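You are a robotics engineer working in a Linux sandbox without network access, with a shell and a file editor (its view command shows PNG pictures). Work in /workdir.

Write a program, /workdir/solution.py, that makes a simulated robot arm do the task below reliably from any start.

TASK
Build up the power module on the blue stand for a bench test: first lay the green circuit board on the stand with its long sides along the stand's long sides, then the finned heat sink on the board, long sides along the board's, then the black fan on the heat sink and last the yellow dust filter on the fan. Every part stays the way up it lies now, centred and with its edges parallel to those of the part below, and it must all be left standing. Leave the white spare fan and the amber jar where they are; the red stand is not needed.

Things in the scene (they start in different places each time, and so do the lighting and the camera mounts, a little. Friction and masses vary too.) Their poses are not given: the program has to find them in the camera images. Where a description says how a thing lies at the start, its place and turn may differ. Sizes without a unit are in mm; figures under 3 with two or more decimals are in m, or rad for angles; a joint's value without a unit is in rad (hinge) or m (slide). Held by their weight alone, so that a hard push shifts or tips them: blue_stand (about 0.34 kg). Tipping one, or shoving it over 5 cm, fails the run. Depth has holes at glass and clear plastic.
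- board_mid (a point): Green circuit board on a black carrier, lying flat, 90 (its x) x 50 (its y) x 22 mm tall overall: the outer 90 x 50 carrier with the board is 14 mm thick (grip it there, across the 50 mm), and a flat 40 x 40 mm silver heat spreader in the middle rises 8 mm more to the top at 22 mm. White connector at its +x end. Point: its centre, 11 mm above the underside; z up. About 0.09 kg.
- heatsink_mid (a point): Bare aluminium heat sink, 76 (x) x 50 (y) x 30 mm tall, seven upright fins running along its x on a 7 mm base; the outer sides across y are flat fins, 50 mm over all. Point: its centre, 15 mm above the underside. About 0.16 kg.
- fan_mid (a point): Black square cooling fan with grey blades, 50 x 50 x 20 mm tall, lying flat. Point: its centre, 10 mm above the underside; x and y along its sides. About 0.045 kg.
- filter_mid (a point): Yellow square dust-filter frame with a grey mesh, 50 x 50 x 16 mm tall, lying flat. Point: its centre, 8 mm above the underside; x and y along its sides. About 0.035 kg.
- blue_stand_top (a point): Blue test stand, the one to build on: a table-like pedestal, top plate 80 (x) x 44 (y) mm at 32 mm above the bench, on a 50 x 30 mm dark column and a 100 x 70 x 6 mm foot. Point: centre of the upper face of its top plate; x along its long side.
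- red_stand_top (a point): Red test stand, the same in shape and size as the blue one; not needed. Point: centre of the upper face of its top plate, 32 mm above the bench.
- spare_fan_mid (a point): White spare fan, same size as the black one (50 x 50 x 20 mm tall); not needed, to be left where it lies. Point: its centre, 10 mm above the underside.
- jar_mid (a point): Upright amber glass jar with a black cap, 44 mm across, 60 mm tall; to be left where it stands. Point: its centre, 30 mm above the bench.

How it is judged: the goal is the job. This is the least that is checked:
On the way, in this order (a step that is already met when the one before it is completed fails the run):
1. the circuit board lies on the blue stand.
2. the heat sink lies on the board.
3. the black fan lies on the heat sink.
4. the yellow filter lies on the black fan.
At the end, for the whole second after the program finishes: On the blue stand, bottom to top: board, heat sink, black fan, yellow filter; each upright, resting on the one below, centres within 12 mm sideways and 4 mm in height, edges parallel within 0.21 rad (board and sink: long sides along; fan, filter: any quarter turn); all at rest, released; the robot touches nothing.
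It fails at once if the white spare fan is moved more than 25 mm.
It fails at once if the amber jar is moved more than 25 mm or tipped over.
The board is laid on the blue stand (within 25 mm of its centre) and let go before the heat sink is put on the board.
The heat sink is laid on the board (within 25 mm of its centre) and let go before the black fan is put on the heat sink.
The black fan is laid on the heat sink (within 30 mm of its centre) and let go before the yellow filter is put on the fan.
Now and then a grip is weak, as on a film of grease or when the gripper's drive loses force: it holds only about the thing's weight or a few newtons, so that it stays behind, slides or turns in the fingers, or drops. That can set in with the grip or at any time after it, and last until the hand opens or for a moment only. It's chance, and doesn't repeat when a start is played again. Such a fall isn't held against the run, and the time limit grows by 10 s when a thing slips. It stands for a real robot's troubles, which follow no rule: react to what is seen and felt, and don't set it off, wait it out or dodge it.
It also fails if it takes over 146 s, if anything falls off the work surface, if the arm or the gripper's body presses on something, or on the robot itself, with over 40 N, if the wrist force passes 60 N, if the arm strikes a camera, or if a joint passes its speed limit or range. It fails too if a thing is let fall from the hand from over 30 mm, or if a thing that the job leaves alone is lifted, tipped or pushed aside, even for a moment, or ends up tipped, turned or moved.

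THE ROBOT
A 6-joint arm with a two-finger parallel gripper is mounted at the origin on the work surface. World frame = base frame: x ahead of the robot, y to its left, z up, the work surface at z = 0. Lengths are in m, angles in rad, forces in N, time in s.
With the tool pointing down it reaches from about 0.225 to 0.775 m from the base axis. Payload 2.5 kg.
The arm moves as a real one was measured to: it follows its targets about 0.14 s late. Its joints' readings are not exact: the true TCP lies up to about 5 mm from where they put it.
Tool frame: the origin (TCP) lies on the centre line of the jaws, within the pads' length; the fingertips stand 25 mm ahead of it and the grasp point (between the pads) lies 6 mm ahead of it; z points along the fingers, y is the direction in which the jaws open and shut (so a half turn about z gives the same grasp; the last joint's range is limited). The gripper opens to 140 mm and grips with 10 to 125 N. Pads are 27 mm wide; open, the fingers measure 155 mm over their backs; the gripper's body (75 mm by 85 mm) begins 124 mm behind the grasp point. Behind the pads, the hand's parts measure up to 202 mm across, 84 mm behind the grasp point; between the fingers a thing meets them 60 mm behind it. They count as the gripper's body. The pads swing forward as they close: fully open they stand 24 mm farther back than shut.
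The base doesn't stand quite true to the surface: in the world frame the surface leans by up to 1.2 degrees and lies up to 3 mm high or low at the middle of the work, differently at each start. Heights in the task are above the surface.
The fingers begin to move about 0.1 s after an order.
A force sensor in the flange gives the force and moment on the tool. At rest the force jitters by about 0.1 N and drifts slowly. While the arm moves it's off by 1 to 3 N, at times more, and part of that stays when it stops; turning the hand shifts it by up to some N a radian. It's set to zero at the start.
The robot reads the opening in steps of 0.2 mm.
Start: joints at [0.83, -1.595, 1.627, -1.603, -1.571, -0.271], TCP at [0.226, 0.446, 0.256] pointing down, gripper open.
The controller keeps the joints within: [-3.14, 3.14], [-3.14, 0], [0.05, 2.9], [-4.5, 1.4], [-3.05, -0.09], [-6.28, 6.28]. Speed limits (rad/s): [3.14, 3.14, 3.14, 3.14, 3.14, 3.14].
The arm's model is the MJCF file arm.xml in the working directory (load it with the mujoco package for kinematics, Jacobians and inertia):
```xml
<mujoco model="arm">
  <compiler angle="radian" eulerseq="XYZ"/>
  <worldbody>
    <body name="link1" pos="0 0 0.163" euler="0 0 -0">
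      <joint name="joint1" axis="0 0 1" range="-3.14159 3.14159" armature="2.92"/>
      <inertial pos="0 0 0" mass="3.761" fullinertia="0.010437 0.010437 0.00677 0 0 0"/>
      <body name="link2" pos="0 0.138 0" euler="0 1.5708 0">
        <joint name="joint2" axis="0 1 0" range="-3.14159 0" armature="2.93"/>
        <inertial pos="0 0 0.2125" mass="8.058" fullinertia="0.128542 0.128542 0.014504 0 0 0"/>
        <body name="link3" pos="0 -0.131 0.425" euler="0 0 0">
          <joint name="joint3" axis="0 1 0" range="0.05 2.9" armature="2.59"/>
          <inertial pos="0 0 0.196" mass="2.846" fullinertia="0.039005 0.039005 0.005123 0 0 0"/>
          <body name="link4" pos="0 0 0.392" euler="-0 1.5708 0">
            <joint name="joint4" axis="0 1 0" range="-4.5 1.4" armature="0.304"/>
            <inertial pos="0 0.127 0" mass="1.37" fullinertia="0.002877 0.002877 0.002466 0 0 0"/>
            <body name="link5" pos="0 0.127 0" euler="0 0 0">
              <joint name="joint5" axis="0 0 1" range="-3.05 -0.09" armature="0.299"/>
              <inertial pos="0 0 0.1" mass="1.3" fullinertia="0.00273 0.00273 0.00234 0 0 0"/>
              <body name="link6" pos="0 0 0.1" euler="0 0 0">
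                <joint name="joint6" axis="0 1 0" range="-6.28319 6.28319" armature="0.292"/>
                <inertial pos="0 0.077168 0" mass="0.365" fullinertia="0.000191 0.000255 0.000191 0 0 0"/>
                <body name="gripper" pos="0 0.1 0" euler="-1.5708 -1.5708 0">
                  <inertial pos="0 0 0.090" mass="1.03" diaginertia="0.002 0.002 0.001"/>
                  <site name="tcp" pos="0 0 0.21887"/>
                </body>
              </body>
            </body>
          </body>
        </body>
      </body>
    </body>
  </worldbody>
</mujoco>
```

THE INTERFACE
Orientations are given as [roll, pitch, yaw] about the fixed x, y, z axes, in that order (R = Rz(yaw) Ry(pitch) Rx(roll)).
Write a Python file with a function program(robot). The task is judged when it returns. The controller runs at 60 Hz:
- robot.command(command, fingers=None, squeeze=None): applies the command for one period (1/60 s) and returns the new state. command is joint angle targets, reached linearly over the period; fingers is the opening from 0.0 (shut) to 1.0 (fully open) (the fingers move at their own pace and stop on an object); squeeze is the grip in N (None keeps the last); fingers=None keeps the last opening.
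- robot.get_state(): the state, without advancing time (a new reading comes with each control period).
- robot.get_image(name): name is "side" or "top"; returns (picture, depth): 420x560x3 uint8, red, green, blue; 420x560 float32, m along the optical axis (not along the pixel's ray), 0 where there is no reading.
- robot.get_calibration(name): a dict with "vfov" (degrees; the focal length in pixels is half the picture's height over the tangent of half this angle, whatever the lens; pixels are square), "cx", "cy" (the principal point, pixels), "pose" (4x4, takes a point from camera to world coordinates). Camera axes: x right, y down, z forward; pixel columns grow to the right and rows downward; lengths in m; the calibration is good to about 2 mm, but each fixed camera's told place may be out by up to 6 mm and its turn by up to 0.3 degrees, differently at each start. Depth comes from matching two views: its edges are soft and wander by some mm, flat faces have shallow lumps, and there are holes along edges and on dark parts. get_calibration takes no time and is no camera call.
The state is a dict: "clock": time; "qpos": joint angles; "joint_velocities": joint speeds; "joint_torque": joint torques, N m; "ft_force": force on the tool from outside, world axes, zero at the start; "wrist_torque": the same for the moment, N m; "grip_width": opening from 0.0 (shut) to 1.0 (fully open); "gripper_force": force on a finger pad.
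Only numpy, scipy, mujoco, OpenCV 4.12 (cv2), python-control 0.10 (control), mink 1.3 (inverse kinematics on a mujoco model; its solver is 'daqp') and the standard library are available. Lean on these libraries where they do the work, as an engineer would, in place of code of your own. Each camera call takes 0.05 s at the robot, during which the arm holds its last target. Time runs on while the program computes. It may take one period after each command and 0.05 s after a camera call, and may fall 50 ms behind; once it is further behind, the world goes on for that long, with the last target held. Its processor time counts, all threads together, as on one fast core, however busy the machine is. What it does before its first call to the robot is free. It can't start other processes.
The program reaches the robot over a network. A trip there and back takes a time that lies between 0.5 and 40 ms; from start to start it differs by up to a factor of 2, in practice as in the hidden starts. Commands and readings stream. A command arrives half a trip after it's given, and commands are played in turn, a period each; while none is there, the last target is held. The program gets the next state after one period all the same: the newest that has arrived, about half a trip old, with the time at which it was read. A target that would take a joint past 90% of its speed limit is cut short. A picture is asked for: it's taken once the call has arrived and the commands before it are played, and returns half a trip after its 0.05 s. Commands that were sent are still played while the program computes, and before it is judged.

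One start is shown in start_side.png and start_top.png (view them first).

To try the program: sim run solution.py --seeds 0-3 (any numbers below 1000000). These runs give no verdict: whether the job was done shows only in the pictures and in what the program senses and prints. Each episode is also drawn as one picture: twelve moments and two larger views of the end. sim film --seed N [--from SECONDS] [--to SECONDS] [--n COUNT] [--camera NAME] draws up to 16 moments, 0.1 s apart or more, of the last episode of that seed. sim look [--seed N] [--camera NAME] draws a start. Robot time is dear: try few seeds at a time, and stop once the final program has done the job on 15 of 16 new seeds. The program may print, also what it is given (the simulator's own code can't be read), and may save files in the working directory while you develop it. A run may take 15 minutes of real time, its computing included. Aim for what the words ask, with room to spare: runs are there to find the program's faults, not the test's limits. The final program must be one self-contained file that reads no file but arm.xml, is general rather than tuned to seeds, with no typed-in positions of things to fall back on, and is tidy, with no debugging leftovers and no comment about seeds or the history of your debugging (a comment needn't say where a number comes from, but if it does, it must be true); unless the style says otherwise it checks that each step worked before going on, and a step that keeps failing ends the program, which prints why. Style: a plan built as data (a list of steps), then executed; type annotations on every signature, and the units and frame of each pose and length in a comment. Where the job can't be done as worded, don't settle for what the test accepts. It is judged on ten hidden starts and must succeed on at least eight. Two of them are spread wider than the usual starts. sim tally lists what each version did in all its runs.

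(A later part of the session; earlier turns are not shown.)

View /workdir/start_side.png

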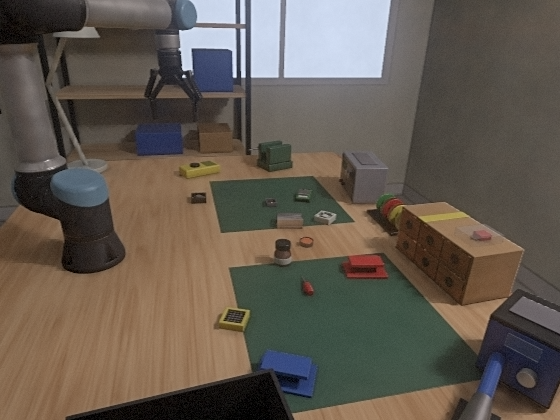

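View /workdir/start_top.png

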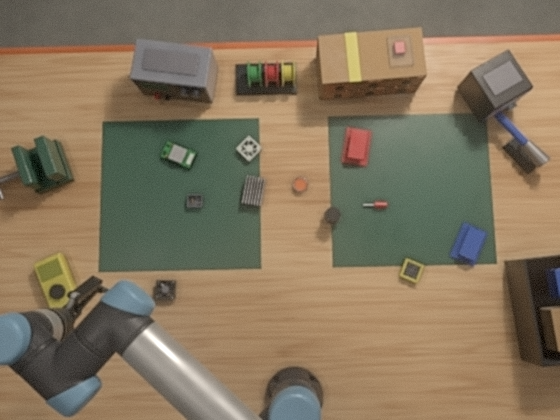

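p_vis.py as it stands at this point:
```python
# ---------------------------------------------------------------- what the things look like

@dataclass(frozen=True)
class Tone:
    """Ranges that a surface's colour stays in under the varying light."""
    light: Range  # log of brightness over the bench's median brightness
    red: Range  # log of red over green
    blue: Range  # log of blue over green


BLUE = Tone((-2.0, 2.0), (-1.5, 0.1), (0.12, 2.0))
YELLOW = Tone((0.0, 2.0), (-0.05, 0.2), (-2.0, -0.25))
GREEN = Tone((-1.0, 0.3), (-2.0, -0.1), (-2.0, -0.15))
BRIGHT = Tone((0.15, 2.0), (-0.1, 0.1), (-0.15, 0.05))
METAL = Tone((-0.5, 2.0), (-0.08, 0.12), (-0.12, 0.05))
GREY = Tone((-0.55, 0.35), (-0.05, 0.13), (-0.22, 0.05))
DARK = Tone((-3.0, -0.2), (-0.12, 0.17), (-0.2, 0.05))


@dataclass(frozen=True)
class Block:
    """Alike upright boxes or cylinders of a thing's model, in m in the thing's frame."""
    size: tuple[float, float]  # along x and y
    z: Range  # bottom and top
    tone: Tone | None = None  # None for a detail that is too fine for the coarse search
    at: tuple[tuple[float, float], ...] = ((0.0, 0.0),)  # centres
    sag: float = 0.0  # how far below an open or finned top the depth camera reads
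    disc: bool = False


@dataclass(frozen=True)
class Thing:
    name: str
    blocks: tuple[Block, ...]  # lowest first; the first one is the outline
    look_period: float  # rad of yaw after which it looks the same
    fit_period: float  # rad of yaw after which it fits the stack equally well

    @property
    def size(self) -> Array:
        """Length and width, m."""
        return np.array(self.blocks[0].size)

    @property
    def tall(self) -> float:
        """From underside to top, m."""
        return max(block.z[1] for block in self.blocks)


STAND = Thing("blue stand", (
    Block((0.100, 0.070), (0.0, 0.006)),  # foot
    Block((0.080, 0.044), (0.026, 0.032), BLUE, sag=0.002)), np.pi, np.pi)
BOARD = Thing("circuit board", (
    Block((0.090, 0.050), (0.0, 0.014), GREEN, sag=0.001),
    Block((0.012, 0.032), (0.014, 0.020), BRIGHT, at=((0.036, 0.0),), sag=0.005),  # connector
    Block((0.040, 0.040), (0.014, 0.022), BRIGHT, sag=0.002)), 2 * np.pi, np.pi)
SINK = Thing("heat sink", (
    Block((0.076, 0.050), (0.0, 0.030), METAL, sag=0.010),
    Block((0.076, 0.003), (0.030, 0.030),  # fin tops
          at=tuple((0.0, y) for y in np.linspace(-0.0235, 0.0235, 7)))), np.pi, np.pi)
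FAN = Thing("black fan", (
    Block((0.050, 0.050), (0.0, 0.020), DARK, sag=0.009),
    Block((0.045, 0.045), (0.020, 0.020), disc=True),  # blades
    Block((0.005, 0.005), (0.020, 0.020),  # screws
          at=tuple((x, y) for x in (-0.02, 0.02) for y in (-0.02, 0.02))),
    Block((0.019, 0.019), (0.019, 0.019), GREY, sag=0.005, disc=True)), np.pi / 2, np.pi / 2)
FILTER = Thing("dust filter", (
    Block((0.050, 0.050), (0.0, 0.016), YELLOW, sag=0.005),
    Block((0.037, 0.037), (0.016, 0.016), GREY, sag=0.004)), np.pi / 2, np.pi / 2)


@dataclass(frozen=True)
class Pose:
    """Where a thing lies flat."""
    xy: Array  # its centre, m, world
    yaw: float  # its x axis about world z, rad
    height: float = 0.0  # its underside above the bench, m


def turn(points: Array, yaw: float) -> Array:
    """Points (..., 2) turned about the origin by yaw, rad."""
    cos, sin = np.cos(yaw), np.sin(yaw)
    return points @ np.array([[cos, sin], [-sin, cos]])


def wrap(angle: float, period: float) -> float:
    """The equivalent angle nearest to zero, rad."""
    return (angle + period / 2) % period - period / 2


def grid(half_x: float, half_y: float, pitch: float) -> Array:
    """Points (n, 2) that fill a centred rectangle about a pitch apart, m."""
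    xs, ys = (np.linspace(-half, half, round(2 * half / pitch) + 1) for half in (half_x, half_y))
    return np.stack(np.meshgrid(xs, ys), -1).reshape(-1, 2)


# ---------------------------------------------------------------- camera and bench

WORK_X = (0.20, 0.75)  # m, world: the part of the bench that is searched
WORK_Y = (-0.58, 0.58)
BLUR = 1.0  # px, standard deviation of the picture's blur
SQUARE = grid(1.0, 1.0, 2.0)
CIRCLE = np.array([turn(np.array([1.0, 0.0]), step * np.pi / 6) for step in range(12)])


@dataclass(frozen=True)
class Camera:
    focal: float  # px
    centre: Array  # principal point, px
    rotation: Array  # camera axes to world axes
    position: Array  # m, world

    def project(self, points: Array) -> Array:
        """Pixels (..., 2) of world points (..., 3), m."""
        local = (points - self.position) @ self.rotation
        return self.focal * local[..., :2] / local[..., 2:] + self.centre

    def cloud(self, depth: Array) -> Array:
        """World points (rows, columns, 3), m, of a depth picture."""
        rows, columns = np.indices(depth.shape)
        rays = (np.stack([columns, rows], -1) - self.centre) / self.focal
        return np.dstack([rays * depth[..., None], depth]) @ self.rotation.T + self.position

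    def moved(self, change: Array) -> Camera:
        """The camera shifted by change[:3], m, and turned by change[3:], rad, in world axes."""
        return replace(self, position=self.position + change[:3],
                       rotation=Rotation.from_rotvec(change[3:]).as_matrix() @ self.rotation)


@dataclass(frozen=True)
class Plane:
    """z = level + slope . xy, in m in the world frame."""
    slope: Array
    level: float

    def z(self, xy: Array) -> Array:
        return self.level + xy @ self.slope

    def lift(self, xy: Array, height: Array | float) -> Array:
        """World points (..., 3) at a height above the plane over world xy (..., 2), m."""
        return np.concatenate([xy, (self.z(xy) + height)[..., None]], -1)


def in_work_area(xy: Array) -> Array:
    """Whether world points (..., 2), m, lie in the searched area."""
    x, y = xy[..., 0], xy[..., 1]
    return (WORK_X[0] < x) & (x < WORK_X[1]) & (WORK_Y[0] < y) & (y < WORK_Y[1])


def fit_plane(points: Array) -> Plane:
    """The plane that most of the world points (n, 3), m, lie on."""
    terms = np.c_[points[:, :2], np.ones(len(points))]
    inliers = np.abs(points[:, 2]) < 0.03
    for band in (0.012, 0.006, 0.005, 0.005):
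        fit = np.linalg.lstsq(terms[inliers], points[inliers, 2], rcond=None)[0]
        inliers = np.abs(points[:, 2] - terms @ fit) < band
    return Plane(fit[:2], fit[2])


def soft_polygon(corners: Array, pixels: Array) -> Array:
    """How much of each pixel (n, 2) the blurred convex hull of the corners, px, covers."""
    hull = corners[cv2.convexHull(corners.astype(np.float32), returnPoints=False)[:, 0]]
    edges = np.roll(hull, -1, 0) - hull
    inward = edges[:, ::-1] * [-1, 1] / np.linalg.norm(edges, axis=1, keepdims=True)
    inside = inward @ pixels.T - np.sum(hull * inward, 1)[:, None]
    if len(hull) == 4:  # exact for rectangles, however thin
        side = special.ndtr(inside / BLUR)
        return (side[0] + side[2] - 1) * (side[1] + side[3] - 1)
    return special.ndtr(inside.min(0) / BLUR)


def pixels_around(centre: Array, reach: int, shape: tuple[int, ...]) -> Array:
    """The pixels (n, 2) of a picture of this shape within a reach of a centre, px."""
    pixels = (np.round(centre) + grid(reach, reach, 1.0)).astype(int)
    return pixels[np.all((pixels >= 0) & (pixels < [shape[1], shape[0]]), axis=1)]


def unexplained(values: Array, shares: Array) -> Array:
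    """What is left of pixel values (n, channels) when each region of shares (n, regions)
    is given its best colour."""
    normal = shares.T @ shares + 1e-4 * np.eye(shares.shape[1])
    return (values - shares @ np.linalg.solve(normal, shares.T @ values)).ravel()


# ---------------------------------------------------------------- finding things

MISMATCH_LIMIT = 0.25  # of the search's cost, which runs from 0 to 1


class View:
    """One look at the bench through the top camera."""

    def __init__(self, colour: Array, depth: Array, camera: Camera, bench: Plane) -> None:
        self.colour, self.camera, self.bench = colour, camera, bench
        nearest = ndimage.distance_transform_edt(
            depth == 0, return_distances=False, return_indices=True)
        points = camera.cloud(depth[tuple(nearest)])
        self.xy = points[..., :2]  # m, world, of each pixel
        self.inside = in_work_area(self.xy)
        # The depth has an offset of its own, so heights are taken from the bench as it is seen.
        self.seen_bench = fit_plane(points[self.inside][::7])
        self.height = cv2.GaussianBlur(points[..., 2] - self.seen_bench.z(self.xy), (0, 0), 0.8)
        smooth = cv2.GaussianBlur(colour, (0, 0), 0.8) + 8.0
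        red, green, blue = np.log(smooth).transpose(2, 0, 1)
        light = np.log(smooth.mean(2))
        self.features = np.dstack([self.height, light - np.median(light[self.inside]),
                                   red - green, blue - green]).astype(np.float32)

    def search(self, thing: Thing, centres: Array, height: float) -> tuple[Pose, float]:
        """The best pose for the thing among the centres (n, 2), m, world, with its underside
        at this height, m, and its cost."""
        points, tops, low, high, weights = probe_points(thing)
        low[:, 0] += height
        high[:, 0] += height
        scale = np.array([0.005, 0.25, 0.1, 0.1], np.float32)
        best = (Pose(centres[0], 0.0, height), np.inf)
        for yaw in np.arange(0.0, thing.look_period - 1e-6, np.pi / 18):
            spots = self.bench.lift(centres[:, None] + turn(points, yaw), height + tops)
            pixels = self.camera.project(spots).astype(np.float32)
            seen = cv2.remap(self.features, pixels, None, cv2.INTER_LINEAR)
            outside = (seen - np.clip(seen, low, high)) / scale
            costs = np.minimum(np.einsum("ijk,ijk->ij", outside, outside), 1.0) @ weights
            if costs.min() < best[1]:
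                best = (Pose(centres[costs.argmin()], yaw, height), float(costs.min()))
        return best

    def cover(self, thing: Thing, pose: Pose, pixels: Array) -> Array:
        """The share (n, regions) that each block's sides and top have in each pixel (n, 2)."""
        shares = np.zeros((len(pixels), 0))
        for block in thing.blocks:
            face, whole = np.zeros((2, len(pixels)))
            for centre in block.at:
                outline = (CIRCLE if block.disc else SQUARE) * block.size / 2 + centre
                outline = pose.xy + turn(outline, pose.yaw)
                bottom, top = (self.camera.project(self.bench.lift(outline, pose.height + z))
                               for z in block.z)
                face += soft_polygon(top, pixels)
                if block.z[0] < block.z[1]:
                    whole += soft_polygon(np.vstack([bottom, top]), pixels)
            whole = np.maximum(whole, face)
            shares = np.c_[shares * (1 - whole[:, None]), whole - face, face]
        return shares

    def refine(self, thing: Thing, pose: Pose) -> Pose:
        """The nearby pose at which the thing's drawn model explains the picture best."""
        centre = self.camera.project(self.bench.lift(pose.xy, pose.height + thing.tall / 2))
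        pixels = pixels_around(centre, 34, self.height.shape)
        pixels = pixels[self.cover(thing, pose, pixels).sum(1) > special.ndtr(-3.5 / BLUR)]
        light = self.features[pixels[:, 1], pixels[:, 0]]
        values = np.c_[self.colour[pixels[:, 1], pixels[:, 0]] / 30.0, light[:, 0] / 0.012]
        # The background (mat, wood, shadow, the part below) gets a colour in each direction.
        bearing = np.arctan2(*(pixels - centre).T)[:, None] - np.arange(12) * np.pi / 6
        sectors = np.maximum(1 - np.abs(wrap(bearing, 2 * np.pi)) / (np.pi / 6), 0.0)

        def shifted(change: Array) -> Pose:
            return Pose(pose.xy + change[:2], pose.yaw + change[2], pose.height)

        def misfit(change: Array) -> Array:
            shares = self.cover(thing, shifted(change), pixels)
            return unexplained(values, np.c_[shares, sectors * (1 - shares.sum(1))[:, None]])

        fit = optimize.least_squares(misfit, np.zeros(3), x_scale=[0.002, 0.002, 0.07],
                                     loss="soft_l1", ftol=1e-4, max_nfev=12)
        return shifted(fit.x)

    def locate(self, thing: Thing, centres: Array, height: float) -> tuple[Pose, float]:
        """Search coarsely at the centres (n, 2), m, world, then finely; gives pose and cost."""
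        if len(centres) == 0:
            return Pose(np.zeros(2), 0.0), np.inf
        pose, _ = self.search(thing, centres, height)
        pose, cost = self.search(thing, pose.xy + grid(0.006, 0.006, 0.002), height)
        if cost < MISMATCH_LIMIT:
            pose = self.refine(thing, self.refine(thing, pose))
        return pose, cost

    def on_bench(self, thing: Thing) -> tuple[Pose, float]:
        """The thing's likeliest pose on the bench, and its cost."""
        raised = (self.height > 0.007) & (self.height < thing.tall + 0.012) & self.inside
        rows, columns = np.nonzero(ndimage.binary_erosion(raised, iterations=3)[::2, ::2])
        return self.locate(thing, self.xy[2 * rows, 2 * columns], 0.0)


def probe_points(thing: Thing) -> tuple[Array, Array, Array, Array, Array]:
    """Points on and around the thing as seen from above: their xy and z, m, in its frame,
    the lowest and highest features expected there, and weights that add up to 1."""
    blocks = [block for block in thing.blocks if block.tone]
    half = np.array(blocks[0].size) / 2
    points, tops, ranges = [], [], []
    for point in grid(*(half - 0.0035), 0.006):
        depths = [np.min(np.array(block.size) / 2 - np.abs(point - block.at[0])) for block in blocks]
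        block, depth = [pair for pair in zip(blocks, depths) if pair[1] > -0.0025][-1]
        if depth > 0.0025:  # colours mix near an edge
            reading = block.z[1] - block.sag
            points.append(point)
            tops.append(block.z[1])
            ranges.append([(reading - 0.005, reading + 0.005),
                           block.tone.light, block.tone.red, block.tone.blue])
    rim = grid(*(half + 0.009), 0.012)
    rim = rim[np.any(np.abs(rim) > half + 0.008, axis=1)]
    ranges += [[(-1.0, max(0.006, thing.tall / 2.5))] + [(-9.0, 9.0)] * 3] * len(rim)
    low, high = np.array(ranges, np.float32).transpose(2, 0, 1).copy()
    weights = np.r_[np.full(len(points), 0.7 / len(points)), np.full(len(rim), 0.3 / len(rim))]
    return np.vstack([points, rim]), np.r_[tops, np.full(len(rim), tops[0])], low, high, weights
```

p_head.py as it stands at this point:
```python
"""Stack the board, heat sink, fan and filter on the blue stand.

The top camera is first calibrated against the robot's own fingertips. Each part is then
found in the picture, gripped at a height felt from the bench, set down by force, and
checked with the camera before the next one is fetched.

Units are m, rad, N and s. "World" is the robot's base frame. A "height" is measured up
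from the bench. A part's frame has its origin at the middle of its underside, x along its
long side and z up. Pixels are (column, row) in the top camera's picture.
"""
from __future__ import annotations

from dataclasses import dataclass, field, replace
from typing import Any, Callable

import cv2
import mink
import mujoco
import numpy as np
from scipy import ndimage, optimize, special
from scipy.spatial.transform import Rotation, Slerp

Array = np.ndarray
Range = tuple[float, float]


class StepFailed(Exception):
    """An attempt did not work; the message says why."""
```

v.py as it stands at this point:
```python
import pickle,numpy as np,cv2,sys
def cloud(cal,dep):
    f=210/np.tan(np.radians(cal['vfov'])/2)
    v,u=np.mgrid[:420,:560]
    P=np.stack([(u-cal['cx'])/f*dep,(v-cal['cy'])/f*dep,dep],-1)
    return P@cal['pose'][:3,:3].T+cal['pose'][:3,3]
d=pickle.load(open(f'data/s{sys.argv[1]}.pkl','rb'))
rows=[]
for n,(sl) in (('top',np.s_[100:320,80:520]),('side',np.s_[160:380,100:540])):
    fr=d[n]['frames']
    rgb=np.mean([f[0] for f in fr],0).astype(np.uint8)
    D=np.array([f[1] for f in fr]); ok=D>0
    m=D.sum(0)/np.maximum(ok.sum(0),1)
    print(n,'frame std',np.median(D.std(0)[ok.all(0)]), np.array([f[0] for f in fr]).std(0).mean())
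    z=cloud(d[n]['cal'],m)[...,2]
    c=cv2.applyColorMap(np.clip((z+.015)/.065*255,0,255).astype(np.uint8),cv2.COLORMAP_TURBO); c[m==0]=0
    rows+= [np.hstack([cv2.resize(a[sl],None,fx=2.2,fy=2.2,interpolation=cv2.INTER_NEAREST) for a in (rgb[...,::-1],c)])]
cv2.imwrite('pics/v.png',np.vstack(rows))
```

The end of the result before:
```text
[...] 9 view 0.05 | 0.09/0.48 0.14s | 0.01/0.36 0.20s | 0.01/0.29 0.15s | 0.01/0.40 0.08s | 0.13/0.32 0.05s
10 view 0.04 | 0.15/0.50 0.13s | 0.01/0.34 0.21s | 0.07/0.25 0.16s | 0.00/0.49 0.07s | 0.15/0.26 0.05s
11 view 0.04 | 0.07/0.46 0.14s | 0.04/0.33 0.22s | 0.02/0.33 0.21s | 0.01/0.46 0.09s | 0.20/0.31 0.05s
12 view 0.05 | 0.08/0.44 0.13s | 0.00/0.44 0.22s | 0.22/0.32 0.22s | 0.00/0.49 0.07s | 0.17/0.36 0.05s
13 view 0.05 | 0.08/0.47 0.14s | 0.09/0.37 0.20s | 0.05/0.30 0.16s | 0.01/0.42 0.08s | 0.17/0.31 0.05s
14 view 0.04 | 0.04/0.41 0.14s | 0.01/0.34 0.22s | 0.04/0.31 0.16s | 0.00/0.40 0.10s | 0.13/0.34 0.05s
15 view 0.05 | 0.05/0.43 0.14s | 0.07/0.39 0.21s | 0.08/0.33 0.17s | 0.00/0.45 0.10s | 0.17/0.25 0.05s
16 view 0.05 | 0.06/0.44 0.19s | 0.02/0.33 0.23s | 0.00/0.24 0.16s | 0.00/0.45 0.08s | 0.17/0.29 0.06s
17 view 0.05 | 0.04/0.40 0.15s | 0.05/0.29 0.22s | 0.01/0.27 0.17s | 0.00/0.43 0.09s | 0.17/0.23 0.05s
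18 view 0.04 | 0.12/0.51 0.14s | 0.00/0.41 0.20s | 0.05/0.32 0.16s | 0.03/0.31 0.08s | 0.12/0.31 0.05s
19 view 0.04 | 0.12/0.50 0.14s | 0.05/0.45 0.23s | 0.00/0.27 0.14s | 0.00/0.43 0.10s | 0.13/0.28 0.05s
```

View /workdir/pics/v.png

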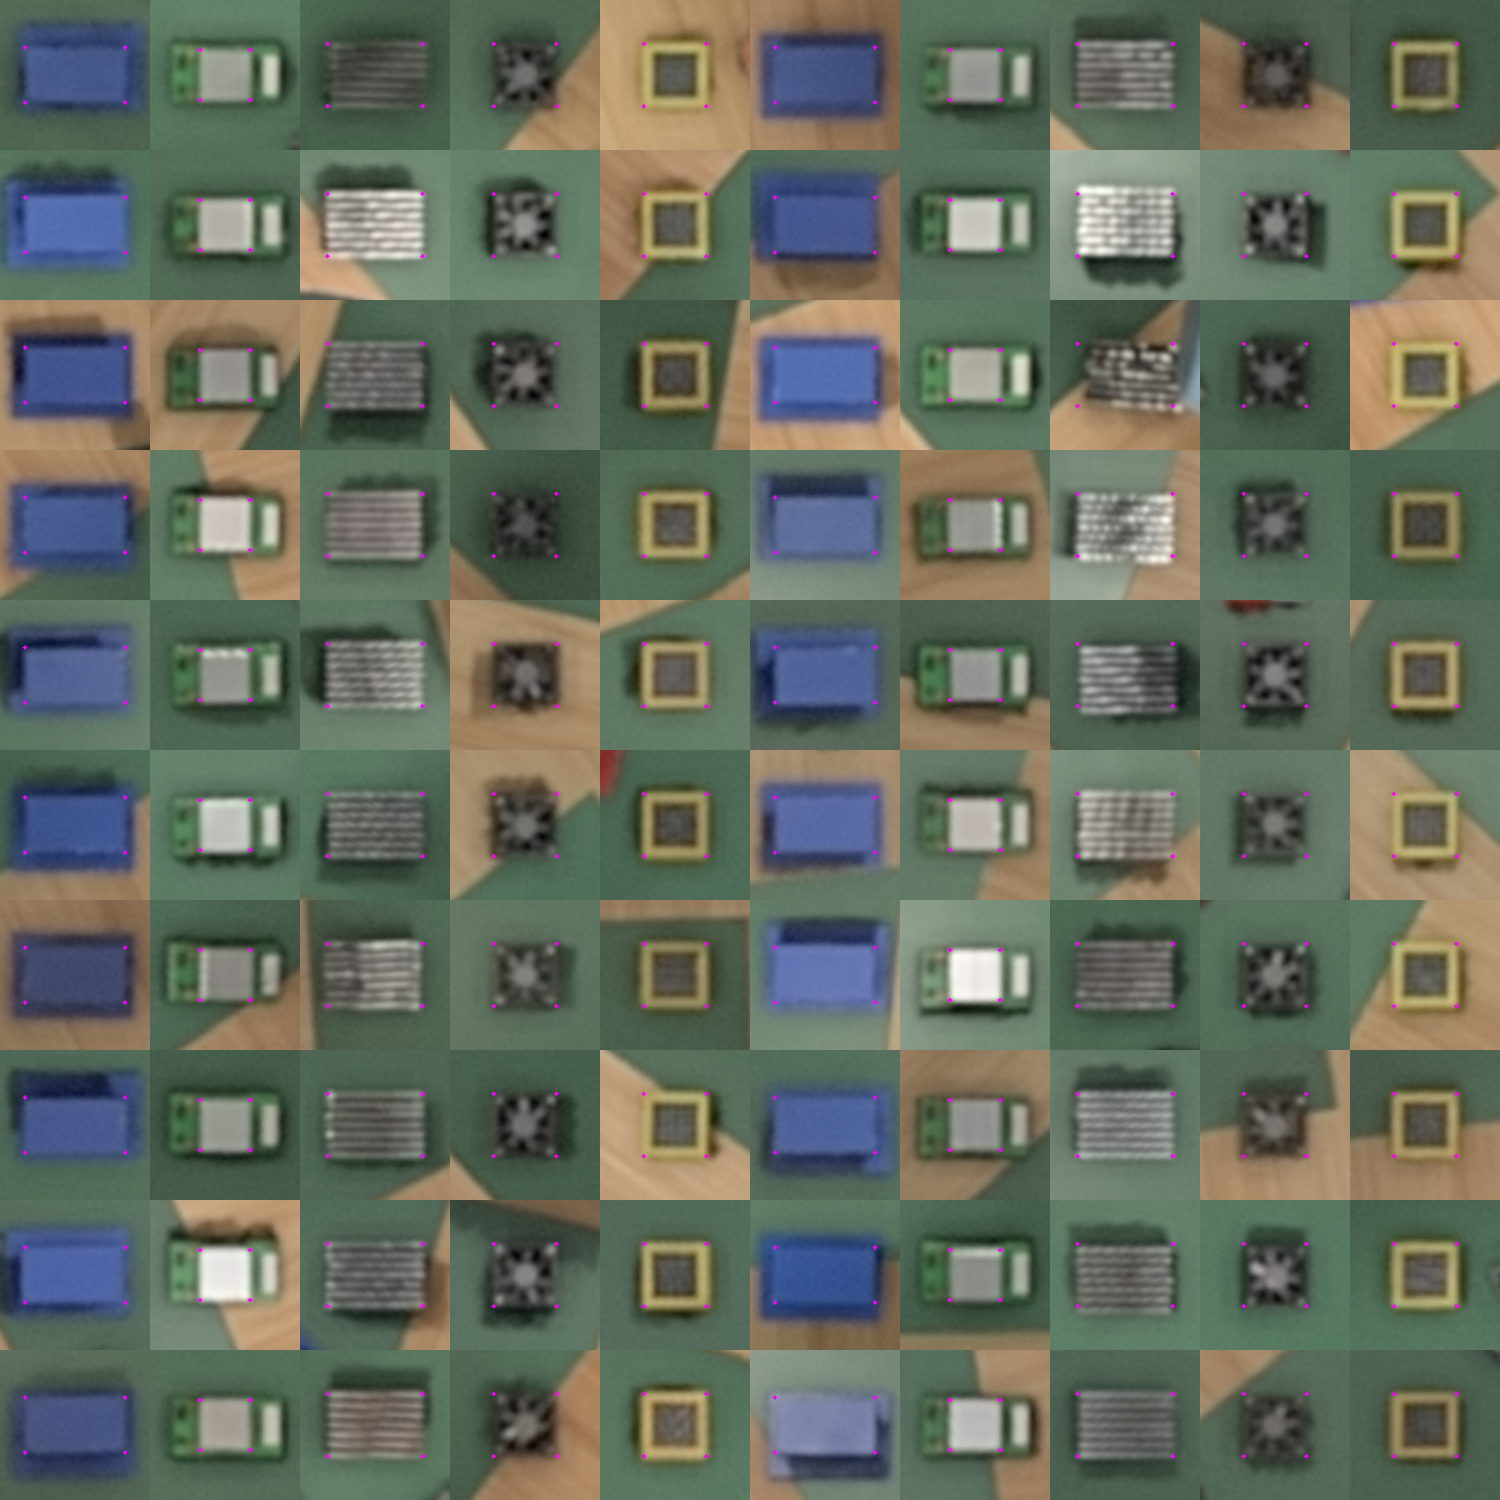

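```bash
cd /workdir; python - <<'E'
s=open('p_vis.py').read()
s=s.replace("GREY = Tone((-0.55, 0.35), (-0.05, 0.13), (-0.22, 0.05))","GREY = Tone((-0.55, 0.35), (-0.05, 0.15), (-0.35, 0.05))")
s=s.replace("YELLOW = Tone((0.0, 2.0), (-0.05, 0.2), (-2.0, -0.25))","YELLOW = Tone((-0.1, 2.0), (-0.05, 0.2), (-2.0, -0.25))")
s=s.replace('''        fit = optimize.least_squares(misfit, np.zeros(3), x_scale=[0.002, 0.002, 0.07],
''','''        starts = [np.array([0.0, 0.0, yaw]) for yaw in np.radians([0, -12, 12, -24, 24, -36, 36])]
        start = min(starts, key=lambda change: np.sum(misfit(change) ** 2))
        fit = optimize.least_squares(misfit, start, x_scale=[0.002, 0.002, 0.07],
''')
s+='''def sight_fingertips(view: View, empty: View, position: Array, rotation: Array) -> Array | None:
    """How far, px, the shut fingertips appear from where the TCP pose (m, world) puts them.
    `empty` is the same scene without the hand. None if they are not clearly seen."""
    def corners(length: float) -> Array:
        box = [[x * PAD_WIDTH / 2, y * PAD_THICKNESS, z] for x, y in SQUARE
               for z in (TIP_AHEAD - length, TIP_AHEAD)]
        return view.camera.project(position + np.array(box) @ rotation.T)

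    def values(picture: Array, shift: Array) -> Array:
        return cv2.remap(picture, (pixels + shift).astype(np.float32)[None], None,
                         cv2.INTER_LINEAR)[0]

    def misfit(shift: Array) -> Array:
        seen, behind = values(view.colour, shift), values(empty.colour, shift)
        return (seen - pads * pad_colour - (1 - pads) * behind).ravel()

    pixels = pixels_around(corners(0.0).mean(0), 16, view.height.shape)
    pixels = pixels[soft_polygon(corners(0.012), pixels) > special.ndtr(-4.0 / BLUR)]
    pads = soft_polygon(corners(0.060), pixels)[:, None]
    pad_colour = 0.4 * np.median(empty.colour[empty.inside])
    shift = min(grid(9.0, 9.0, 1.0), key=lambda guess: np.sum(misfit(guess) ** 2))

    pixels, whole = pixels + shift.astype(int), corners(0.060) + shift
    seen, behind = view.colour[pixels[:, 1], pixels[:, 0]], empty.colour[pixels[:, 1], pixels[:, 0]]

    def fine_misfit(guess: Array) -> Array:  # shift, the pads' colour and the hand's shade
        share = soft_polygon(whole + guess[:2], pixels)[:, None]
        return (seen - share * guess[2:5] - (1 - share) * behind * guess[5]).ravel()

    fit = optimize.least_squares(fine_misfit, [0.0, 0.0] + [pad_colour] * 3 + [1.0], x_scale="jac")
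    clear = np.std(fit.fun) < 0.3 * np.std(seen - behind) and np.all(np.abs(fit.x[:2]) < 2.0)
    return shift + fit.x[:2] if clear else None


'''
open('p_vis.py','w').write(s)
s=open('p_head.py').read()
s=s.replace("from scipy import ndimage, optimize, special","from scipy import interpolate, ndimage, optimize, special")
s=s.replace('''Range = tuple[float, float]
''','''Range = tuple[float, float]

PERIOD = 1 / 60  # s
# The hand, m in the tool frame.
FULL_OPENING = 0.140
TIP_AHEAD = 0.025  # of the TCP, when shut
PAD_WIDTH = 0.027
PAD_THICKNESS = 0.0075
''')
open('p_head.py','w').write(s)
E
cat > p_arm.py <<'E'
# ---------------------------------------------------------------- the arm

JOINT_SPEED = 2.0  # rad/s, peak
SQUEEZE = 20.0  # N
CREEP = 0.004  # m/s: contact is stiff, so it is only sought at this speed
CONTACT_STEP = 3.0  # N of sudden rise that means contact
CONTACT_LIMIT = 8.0  # N of gradual rise that means contact


def tips_ahead(opening: float) -> float:
    """How far the fingertips stand ahead of the TCP at an opening, m: the pads swing."""
    return TIP_AHEAD - float(np.interp(opening, [0.0, 0.025, 0.05, 0.08, 0.11, 0.14],
                                       [0.0, 0.0, 0.0016, 0.0056, 0.0124, 0.024]))


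def about_z(angle: Array | float) -> Rotation:
    return Rotation.from_euler("z", angle)


def azimuth(points: Array) -> Array:
    """The bearing, rad, of world points (..., 2 or 3) from the base."""
    return np.arctan2(points[..., 1], points[..., 0])


class Arm:
    """Moves the TCP. Positions are in m and rotations are tool to world, in the world frame."""

    def __init__(self, robot: Any) -> None:
        self.robot = robot
        self.model = mink.Configuration(mujoco.MjModel.from_xml_path("arm.xml"))
        self.task = mink.FrameTask("tcp", "site", position_cost=1.0, orientation_cost=1.0)
        self.state = robot.get_state()
        self.target = np.array(self.state["qpos"])  # rad, the last joint command

    @property
    def opening(self) -> float:
        """Between the pads, m."""
        return self.state["grip_width"] * FULL_OPENING

    def pose(self, joints: Array | None = None) -> tuple[Array, Rotation]:
        """The TCP pose at these joint angles, rad, or else at the last command."""
        self.model.update(self.target if joints is None else joints)
        matrix = self.model.get_transform_frame_to_world("tcp", "site").as_matrix()
        return matrix[:3, 3], Rotation.from_matrix(matrix[:3, :3])

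    def solve(self, position: Array, rotation: Rotation, near: Array) -> Array:
        """Joint angles, rad, for a TCP pose, starting from nearby ones."""
        self.model.update(near)
        self.task.set_target(mink.SE3.from_rotation_and_translation(
            mink.SO3.from_matrix(rotation.as_matrix()), position))
        for _ in range(20):
            change = mink.solve_ik(self.model, [self.task], 1.0, "daqp", damping=1e-6)
            self.model.integrate_inplace(change, 1.0)
            if np.abs(change).max() < 1e-3:
                break
        if np.abs(self.task.compute_error(self.model)).max() > 1e-3:
            raise StepFailed(f"the arm cannot reach {position.round(3)}")
        return self.model.q

    def send(self, joints: Array) -> None:
        self.target = joints
        self.state = self.robot.command(joints)

    def wait(self, seconds: float) -> None:
        for _ in range(round(seconds / PERIOD)):
            self.send(self.target)

    def fingers(self, opening: float) -> None:
        """Start the fingers towards an opening, m."""
        self.state = self.robot.command(self.target, fingers=opening / FULL_OPENING, squeeze=SQUEEZE)

    def await_fingers(self) -> None:
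        """Wait until the fingers have started and stopped again."""
        openings = []
        while len(openings) < 90 and (len(openings) < 18 or np.ptp(openings[-8:]) > 0.0003):
            self.send(self.target)
            openings.append(self.opening)

    def follow(self, path: Array, rotation: Rotation, speed: float,
               abort: Callable[[], bool] | None = None) -> None:
        """Run through the points (n, 3) at up to a speed, m/s, while turning to a rotation.
        Brakes to a stop on the way if `abort` says so."""
        # Turning is spread in the frame that turns with the base, which keeps the wrist unwound.
        knots = np.linspace(0.0, 1.0, len(path))
        bearings = about_z(azimuth(path))
        ends = Rotation.concatenate([bearings[0].inv() * self.pose()[1], bearings[-1].inv() * rotation])
        rotations = bearings * Slerp([0.0, 1.0], ends)(knots)
        joints = [self.target]
        for index in range(1, len(path)):
            joints.append(self.solve(path[index], rotations[index], joints[-1]))
        spline = interpolate.CubicSpline(knots, joints)
        length = np.linalg.norm(np.diff(path, axis=0), axis=1).sum()
        duration = max(1.875 * length / speed, 1.875 * np.abs(spline(knots, 1)).max() / JOINT_SPEED,
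                       0.25 + 1.2 * np.sqrt(length))
        phase, pace, braking = 0.0, 1.0, False
        while phase < 1.0 and pace > 0.0:
            braking = braking or (abort is not None and abort())
            pace -= braking * PERIOD / 0.3
            phase = min(1.0, phase + max(pace, 0.0) * PERIOD / duration)
            self.send(spline(phase ** 3 * (10 - 15 * phase + 6 * phase ** 2)))  # minimum jerk

    def slide(self, position: Array, speed: float, abort: Callable[[], bool] | None = None) -> None:
        """Move in a straight line at up to a speed, m/s, without turning."""
        start, rotation = self.pose()
        self.follow(np.linspace(start, position, 6), rotation, speed, abort)

    def swing(self, position: Array, rotation: Rotation, speed: float = 1.0) -> None:
        """Move round the base to a pose at up to a speed, m/s."""
        ends = np.array([self.pose()[0], position])
        polar = np.c_[np.hypot(ends[:, 0], ends[:, 1]), azimuth(ends), ends[:, 2]]
        radius, bearing, z = np.linspace(*polar, 14).T
        self.follow(np.c_[radius * np.cos(bearing), radius * np.sin(bearing), z], rotation, speed)

    def feel_down(self, expected: float, spread: float,
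                  abort: Callable[[], bool] | None = None) -> Array | None:
        """Descend until contact, which is expected at a TCP z, m, give or take a spread, m.
        Rests there without pressing and returns the TCP position, or None without contact."""
        self.wait(0.15)
        position, rotation = self.pose()
        forces = [self.state["ft_force"][2]]
        while position[2] > expected - spread - 0.003 and not (abort is not None and abort()):
            speed = CREEP if position[2] < expected + spread else 3 * CREEP
            position = position - [0.0, 0.0, speed * PERIOD]
            self.send(self.solve(position, rotation, self.target))
            force = self.state["ft_force"][2]
            if force > min(np.median(forces[-20:]) + CONTACT_STEP, forces[0] + CONTACT_LIMIT):
                position[2] = self.pose(self.state["qpos"])[0][2]
                for back, seconds in ((0.0015, 0.05), (0.0002, 0.1)):  # the arm lags: rein it in
                    self.send(self.solve(position + [0.0, 0.0, back], rotation, self.target))
                    self.wait(seconds)
                return position
            forces.append(force)
        return None


E
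cat > e2.py <<'E'
import pickle,time
def program(robot):
    arm=Arm(robot); cal=robot.get_calibration('top')
    cam=Camera(210/np.tan(np.radians(cal['vfov'])/2),np.array([cal['cx'],cal['cy']]),cal['pose'][:3,:3],cal['pose'][:3,3])
    def look(n):
        fr=[robot.get_image('top') for _ in range(n)]; D=np.array([f[1] for f in fr])
        return np.mean([f[0] for f in fr],0,dtype=np.float32),D.sum(0)/np.maximum((D>0).sum(0),1)
    down=Rotation.from_euler('x',np.pi)
    arm.fingers(0); arm.swing(about_z(1.5).apply([.42,0,.25]),about_z(1.5)*down); arm.wait(.4)
    out=dict(cal=cal,empty=look(4),s=[])
    for r,azs in ((.55,(.9,.45,0,-.45,-.9)),(.67,(-.7,-.35,0,.35,.7))):
        for az in azs:
            arm.swing(about_z(az).apply([r,0,.13]),about_z(az)*Rotation.from_euler('y',-.7)*down); arm.wait(.5)
            out['s'].append((arm.pose(arm.state['qpos']),look(2),arm.state['clock']))
    pickle.dump(out,open(f'/workdir/data/tips_{time.time_ns()}.pkl','wb'))
E
cat p_head.py p_vis.py p_arm.py e2.py > exp2.py; sim run exp2.py --seeds 1-3
cat > a2.py <<'E'
import pickle,glob
exec(open('p_head.py').read()+open('p_vis.py').read())
np.set_printoptions(precision=1,suppress=True,linewidth=200)
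rows=[]
for f in sorted(glob.glob('data/tips_*')):
    d=pickle.load(open(f,'rb')); cal=d['cal']
    cam=Camera(210/np.tan(np.radians(cal['vfov'])/2),np.array([cal['cx'],cal['cy']]),cal['pose'][:3,:3],cal['pose'][:3,3])
    b=Plane(np.zeros(2),0.); e=View(*d['empty'],cam,b); P=[];U=[];r=[]
    for (p,R),lk,t in d['s']:
        v=View(*lk,cam,b); sh=sight_fingertips(v,e,p,R.as_matrix()); tip=p+R.apply([0,0,.025]); uv=cam.project(tip)
        print(round(t,1),tip*1e3,None if sh is None else sh*2.45)
        a=cv2.resize(cv2.getRectSubPix(v.colour,(41,41),tuple(map(float,uv))),None,fx=4,fy=4,interpolation=cv2.INTER_CUBIC).clip(0,255).astype(np.uint8)[...,::-1].copy()
        if sh is not None:
            P.append(tip);U.append(uv+sh)
            for x,y in SQUARE: cv2.circle(a,tuple(np.round((cam.project(p+R.apply([x*.0135,y*.0075,.025]))+sh-uv+20.5)*4-.5).astype(int).tolist()),1,(255,0,255),-1)
        r.append(a)
    rows.append(np.hstack(r)); P=np.array(P);U=np.array(U)
    sg=np.r_[[.004]*3,[.003]*3]
    fit=optimize.least_squares(lambda c:np.r_[((cam.moved(c*sg).project(P)-U)/.3).ravel(),c],np.zeros(6))
    print(fit.x); print(((cam.moved(fit.x*sg).project(P)-U)*2.45).T)
cv2.imwrite('pics/v.png',np.vstack(rows))
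E
python a2.py
```

View /workdir/pics/v.png

```text
seed 1: ran (18.05 s)
  peaks (forces smoothed over 0.04 s; joint_speed as a share of its limit): {'wrist_N': 2.29, 'joint_speed': 0.46}
seed 2: ran (18.05 s)
  peaks (forces smoothed over 0.04 s; joint_speed as a share of its limit): {'wrist_N': 2.3, 'joint_speed': 0.46}
seed 3: ran (18.04 s)
  peaks (forces smoothed over 0.04 s; joint_speed as a share of its limit): {'wrist_N': 2.3, 'joint_speed': 0.46}
seed 1 drawn, picture: /workdir/pics/film_24_1.png
seed 2 drawn, picture: /workdir/pics/film_24_2.png
seed 3 drawn, picture: /workdir/pics/film_24_3.png
3 run
3.7 [351.9 443.4 110.9] None
5.2 [509.7 246.2 110.9] None
6.6 [566.1   0.  110.9] None
8.1 [ 509.8 -246.2  110.9] None
9.6 [ 351.9 -443.4  110.9] None
10.9 [ 524.8 -442.   110.9] None
12.3 [ 644.5 -235.3  110.9] None
13.8 [686.1  -0.  110.9] None
15.2 [644.5 235.3 110.9] None
16.6 [524.8 442.  110.9] None
Traceback (most recent call last):
  File "/workdir/a2.py", line 19, in <module>
    fit=optimize.least_squares(lambda c:np.r_[((cam.moved(c*sg).project(P)-U)/.3).ravel(),c],np.zeros(6))
  File "/workdir/a2.py", line 19, in <lambda>
    fit=optimize.least_squares(lambda c:np.r_[((cam.moved(c*sg).project(P)-U)/.3).ravel(),c],np.zeros(6))
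                                                ~~~~~~~~~~~~~~~~~~~~~~~^^^
  File "<string>", line 151, in project
ValueError: operands could not be broadcast together with shapes (0,) (3,)
```

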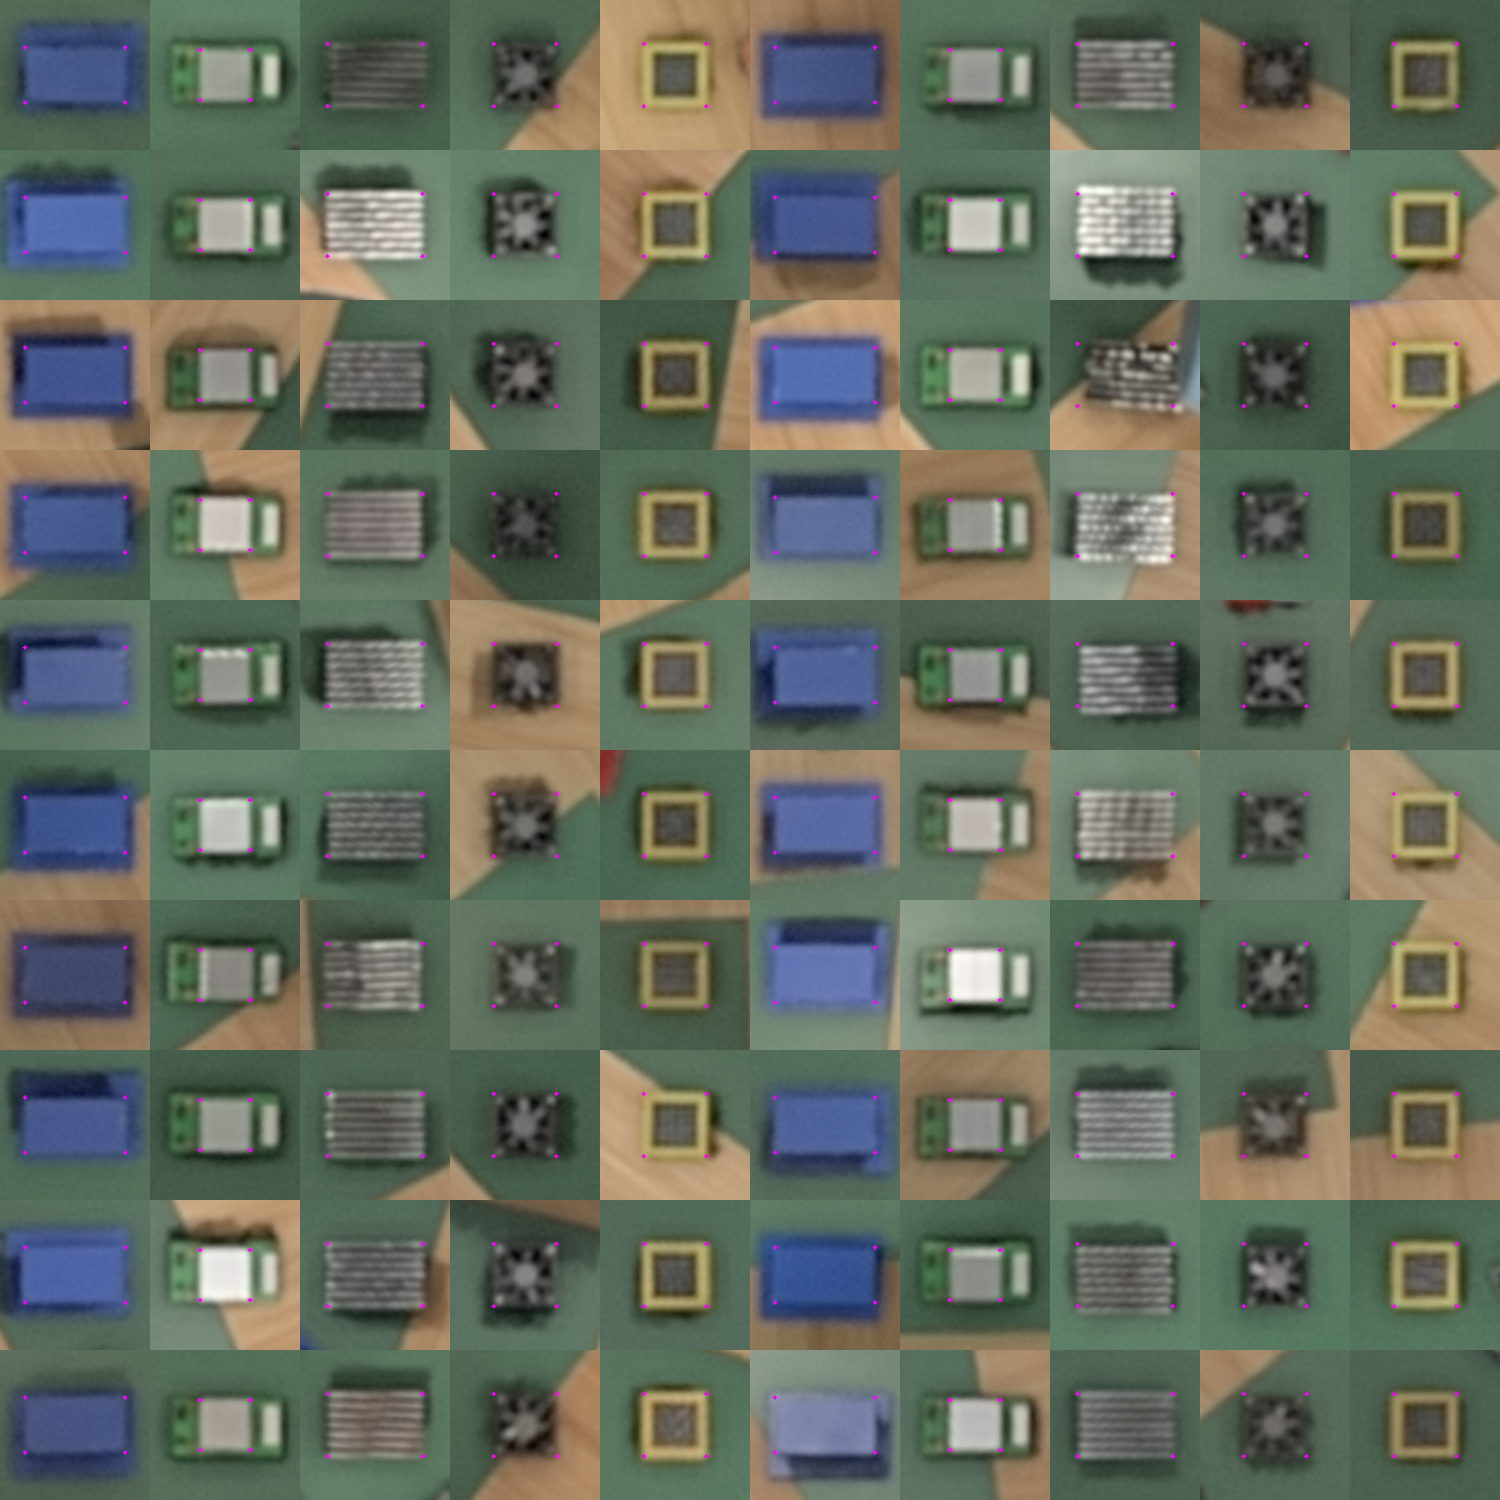

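```bash
cd /workdir; sed "s/^exec(.*/src=open('p_head.py').read()+open('p_vis.py').read(); exec(src.replace('    return shift + fit.x[:2] if clear else None','    print(shift,fit.x,np.std(fit.fun),np.std(seen-behind),len(pixels)); return shift+fit.x[:2]'))/" a2.py > a2d.py; python a2d.py
```

View /workdir/pics/v.png

```text
[1. 0.] [ 0.6  1.2 73.6 66.7 57.5  1. ] 13.510833782231932 21.809761 289
3.7 [351.9 443.4 110.9] [3.9 3.1]
[ 1. -1.] [ 0.   0.9 67.4 63.7 54.9  1. ] 15.034087890004994 24.545597 281
5.2 [509.7 246.2 110.9] [ 2.5 -0.1]
[ 1. -1.] [ 0.5  0.4 53.1 46.4 36.4  1. ] 25.384188310196603 43.55682 272
6.6 [566.1   0.  110.9] [ 3.6 -1.5]
[ 3. -1.] [-0.2  0.8 44.5 42.  35.8  1. ] 12.875994880566862 24.88207 281
8.1 [ 509.8 -246.2  110.9] [ 6.9 -0.5]
[ 4. -1.] [-1.8  1.5 51.1 44.9 36.5  1. ] 10.863282243266962 21.243948 296
9.6 [ 351.9 -443.4  110.9] [5.4 1.2]
[ 5. -3.] [-2.6  2.9 47.  43.4 37.4  1. ] 11.024557858799753 22.34343 291
10.9 [ 524.8 -442.   110.9] [ 5.9 -0.2]
[ 3. -3.] [-0.6  2.8 46.2 43.7 38.   1. ] 12.127392215912941 22.076044 279
12.3 [ 644.5 -235.3  110.9] [ 5.9 -0.5]
[ 1. -3.] [ 0.3  2.4 51.9 43.7 34.2  1. ] 28.662324449804842 50.90276 269
13.8 [686.1  -0.  110.9] [ 3.1 -1.4]
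[ 1. -1.] [-0.   1.1 53.7 51.1 45.9  1. ] 21.21720843486787 33.296932 277
15.2 [644.5 235.3 110.9] [2.4 0.4]
[1. 7.] [ 0.6  1.2 65.5 57.2 49.3  0.8] 19.5233436444801 26.51969 285
16.6 [524.8 442.  110.9] [ 3.9 20.2]
[ 1.5  0.1 -1.   1.5  0.7 -2.8]
[[  0.6   1.    0.2  -1.6   2.4   0.4  -1.7  -0.3  -0.1  -1. ]
 [  3.5   4.4   3.4   0.5  -2.2  -1.6   0.    2.8   3.3 -14.3]]
[-2. -3.] [ 0.8  0.7 73.7 65.1 53.8  1. ] 16.121698790301718 28.847776 295
3.7 [351.9 443.4 110.9] [-3.  -5.6]
[-1. -3.] [-0.1  0.3 57.  53.  44.6  1. ] 15.839207564558972 24.951298 279
5.2 [509.7 246.2 110.9] [-2.8 -6.6]
[-1. -4.] [ 0.3  0.7 47.1 37.  26.8  1. ] 24.621511020744226 45.50707 277
6.6 [566.1   0.  110.9] [-1.8 -8. ]
[ 1. -4.] [-0.8  2.  39.  36.1 30.1  1. ] 10.816231695418328 21.13532 278
8.1 [ 509.8 -246.2  110.9] [ 0.6 -4.8]
[ 2. -4.] [-2.3  2.1 48.5 41.6 33.   1. ] 9.20895741745994 18.200802 293
9.6 [ 351.9 -443.4  110.9] [-0.6 -4.7]
[ 2. -5.] [-2.   2.5 40.9 36.7 32.9  1. ] 9.835429091098238 19.691324 277
10.9 [ 524.8 -442.   110.9] [ 0.1 -6.1]
[ 1. -6.] [-0.8  3.  42.3 37.1 31.2  1. ] 11.221882405757404 21.102741 276
12.3 [ 644.5 -235.3  110.9] [ 0.5 -7.3]
[-1. -5.] [ 0.2  1.9 46.  36.3 27.2  1. ] 29.99518322617751 49.812588 278
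13.8 [686.1  -0.  110.9] [-1.9 -7.6]
[-2. -4.] [ 0.9  2.1 54.2 47.9 42.6  1. ] 16.721086739631243 24.542728 278
15.2 [644.5 235.3 110.9] [-2.7 -4.8]
[-2. -3.] [ 0.7  1.2 67.7 60.6 51.4  0.9] 25.240456513667578 38.087364 287
16.6 [524.8 442.  110.9] [-3.1 -4.3]
[-0.2 -0.5 -1.4  0.1  1.1 -0.1]
[[-0.1  0.3  0.3 -1.1  0.8  0.2 -1.   0.4  0.2 -0.1]
 [ 0.5  0.8  1.9 -1.1 -0.8  0.   0.8  1.  -1.5 -1.5]]
[-5.  2.] [ 1.   1.2 69.3 62.  47.3  1. ] 15.734452937744969 33.7314 296
3.7 [351.9 443.4 110.9] [-9.8  7.9]
[-5.  1.] [ 0.5  1.1 51.9 48.9 38.6  1.1] 13.902694705301919 29.294046 278
5.2 [509.7 246.2 110.9] [-11.1   5.2]
[-4.  1.] [-0.1  0.7 45.9 32.5 20.2  1.1] 23.346685971389807 45.12181 270
6.6 [566.1   0.  110.9] [-10.1   4.1]
[-4.  1.] [-0.5  2.1 43.7 40.4 31.4  1. ] 10.31930727940429 24.084381 282
8.1 [ 509.8 -246.2  110.9] [-11.    7.7]
[-4.  0.] [-1.5  2.4 43.1 37.6 27.5  0.9] 10.602838229379204 20.891363 297
9.6 [ 351.9 -443.4  110.9] [-13.5   6. ]
[-2. -3.] [-2.5  4.3 38.9 38.3 33.1  0.8] 5.520039143694177 17.078032 285
10.9 [ 524.8 -442.   110.9] [-11.    3.2]
[-4.  0.] [-0.2  2.  40.1 34.  25.7  1. ] 11.708627967756344 27.588757 278
12.3 [ 644.5 -235.3  110.9] [-10.4   5. ]
[-4.  0.] [-0.4  2.  50.  39.6 22.6  1. ] 28.44463080419862 53.13819 276
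13.8 [686.1  -0.  110.9] [-10.7   4.8]
[-5.  0.] [ 0.4  2.2 45.2 41.2 32.5  1. ] 15.166990672984339 29.732838 278
15.2 [644.5 235.3 110.9] [-11.3   5.4]
[-5.  2.] [ 0.2  0.8 66.5 56.3 44.1  1. ] 17.53100048509178 45.27377 276
16.6 [524.8 442.  110.9] [-11.9   6.9]
[ 1.5 -1.1  0.3 -1.6  0.1 -0.7]
[[-1.3  0.3 -0.6  0.   2.1 -0.5 -0.7 -0.2  0.4  0.6]
 [-1.3  0.8  1.5 -2.4 -1.2  1.8  0.4  0.7  0.4 -0.7]]
```

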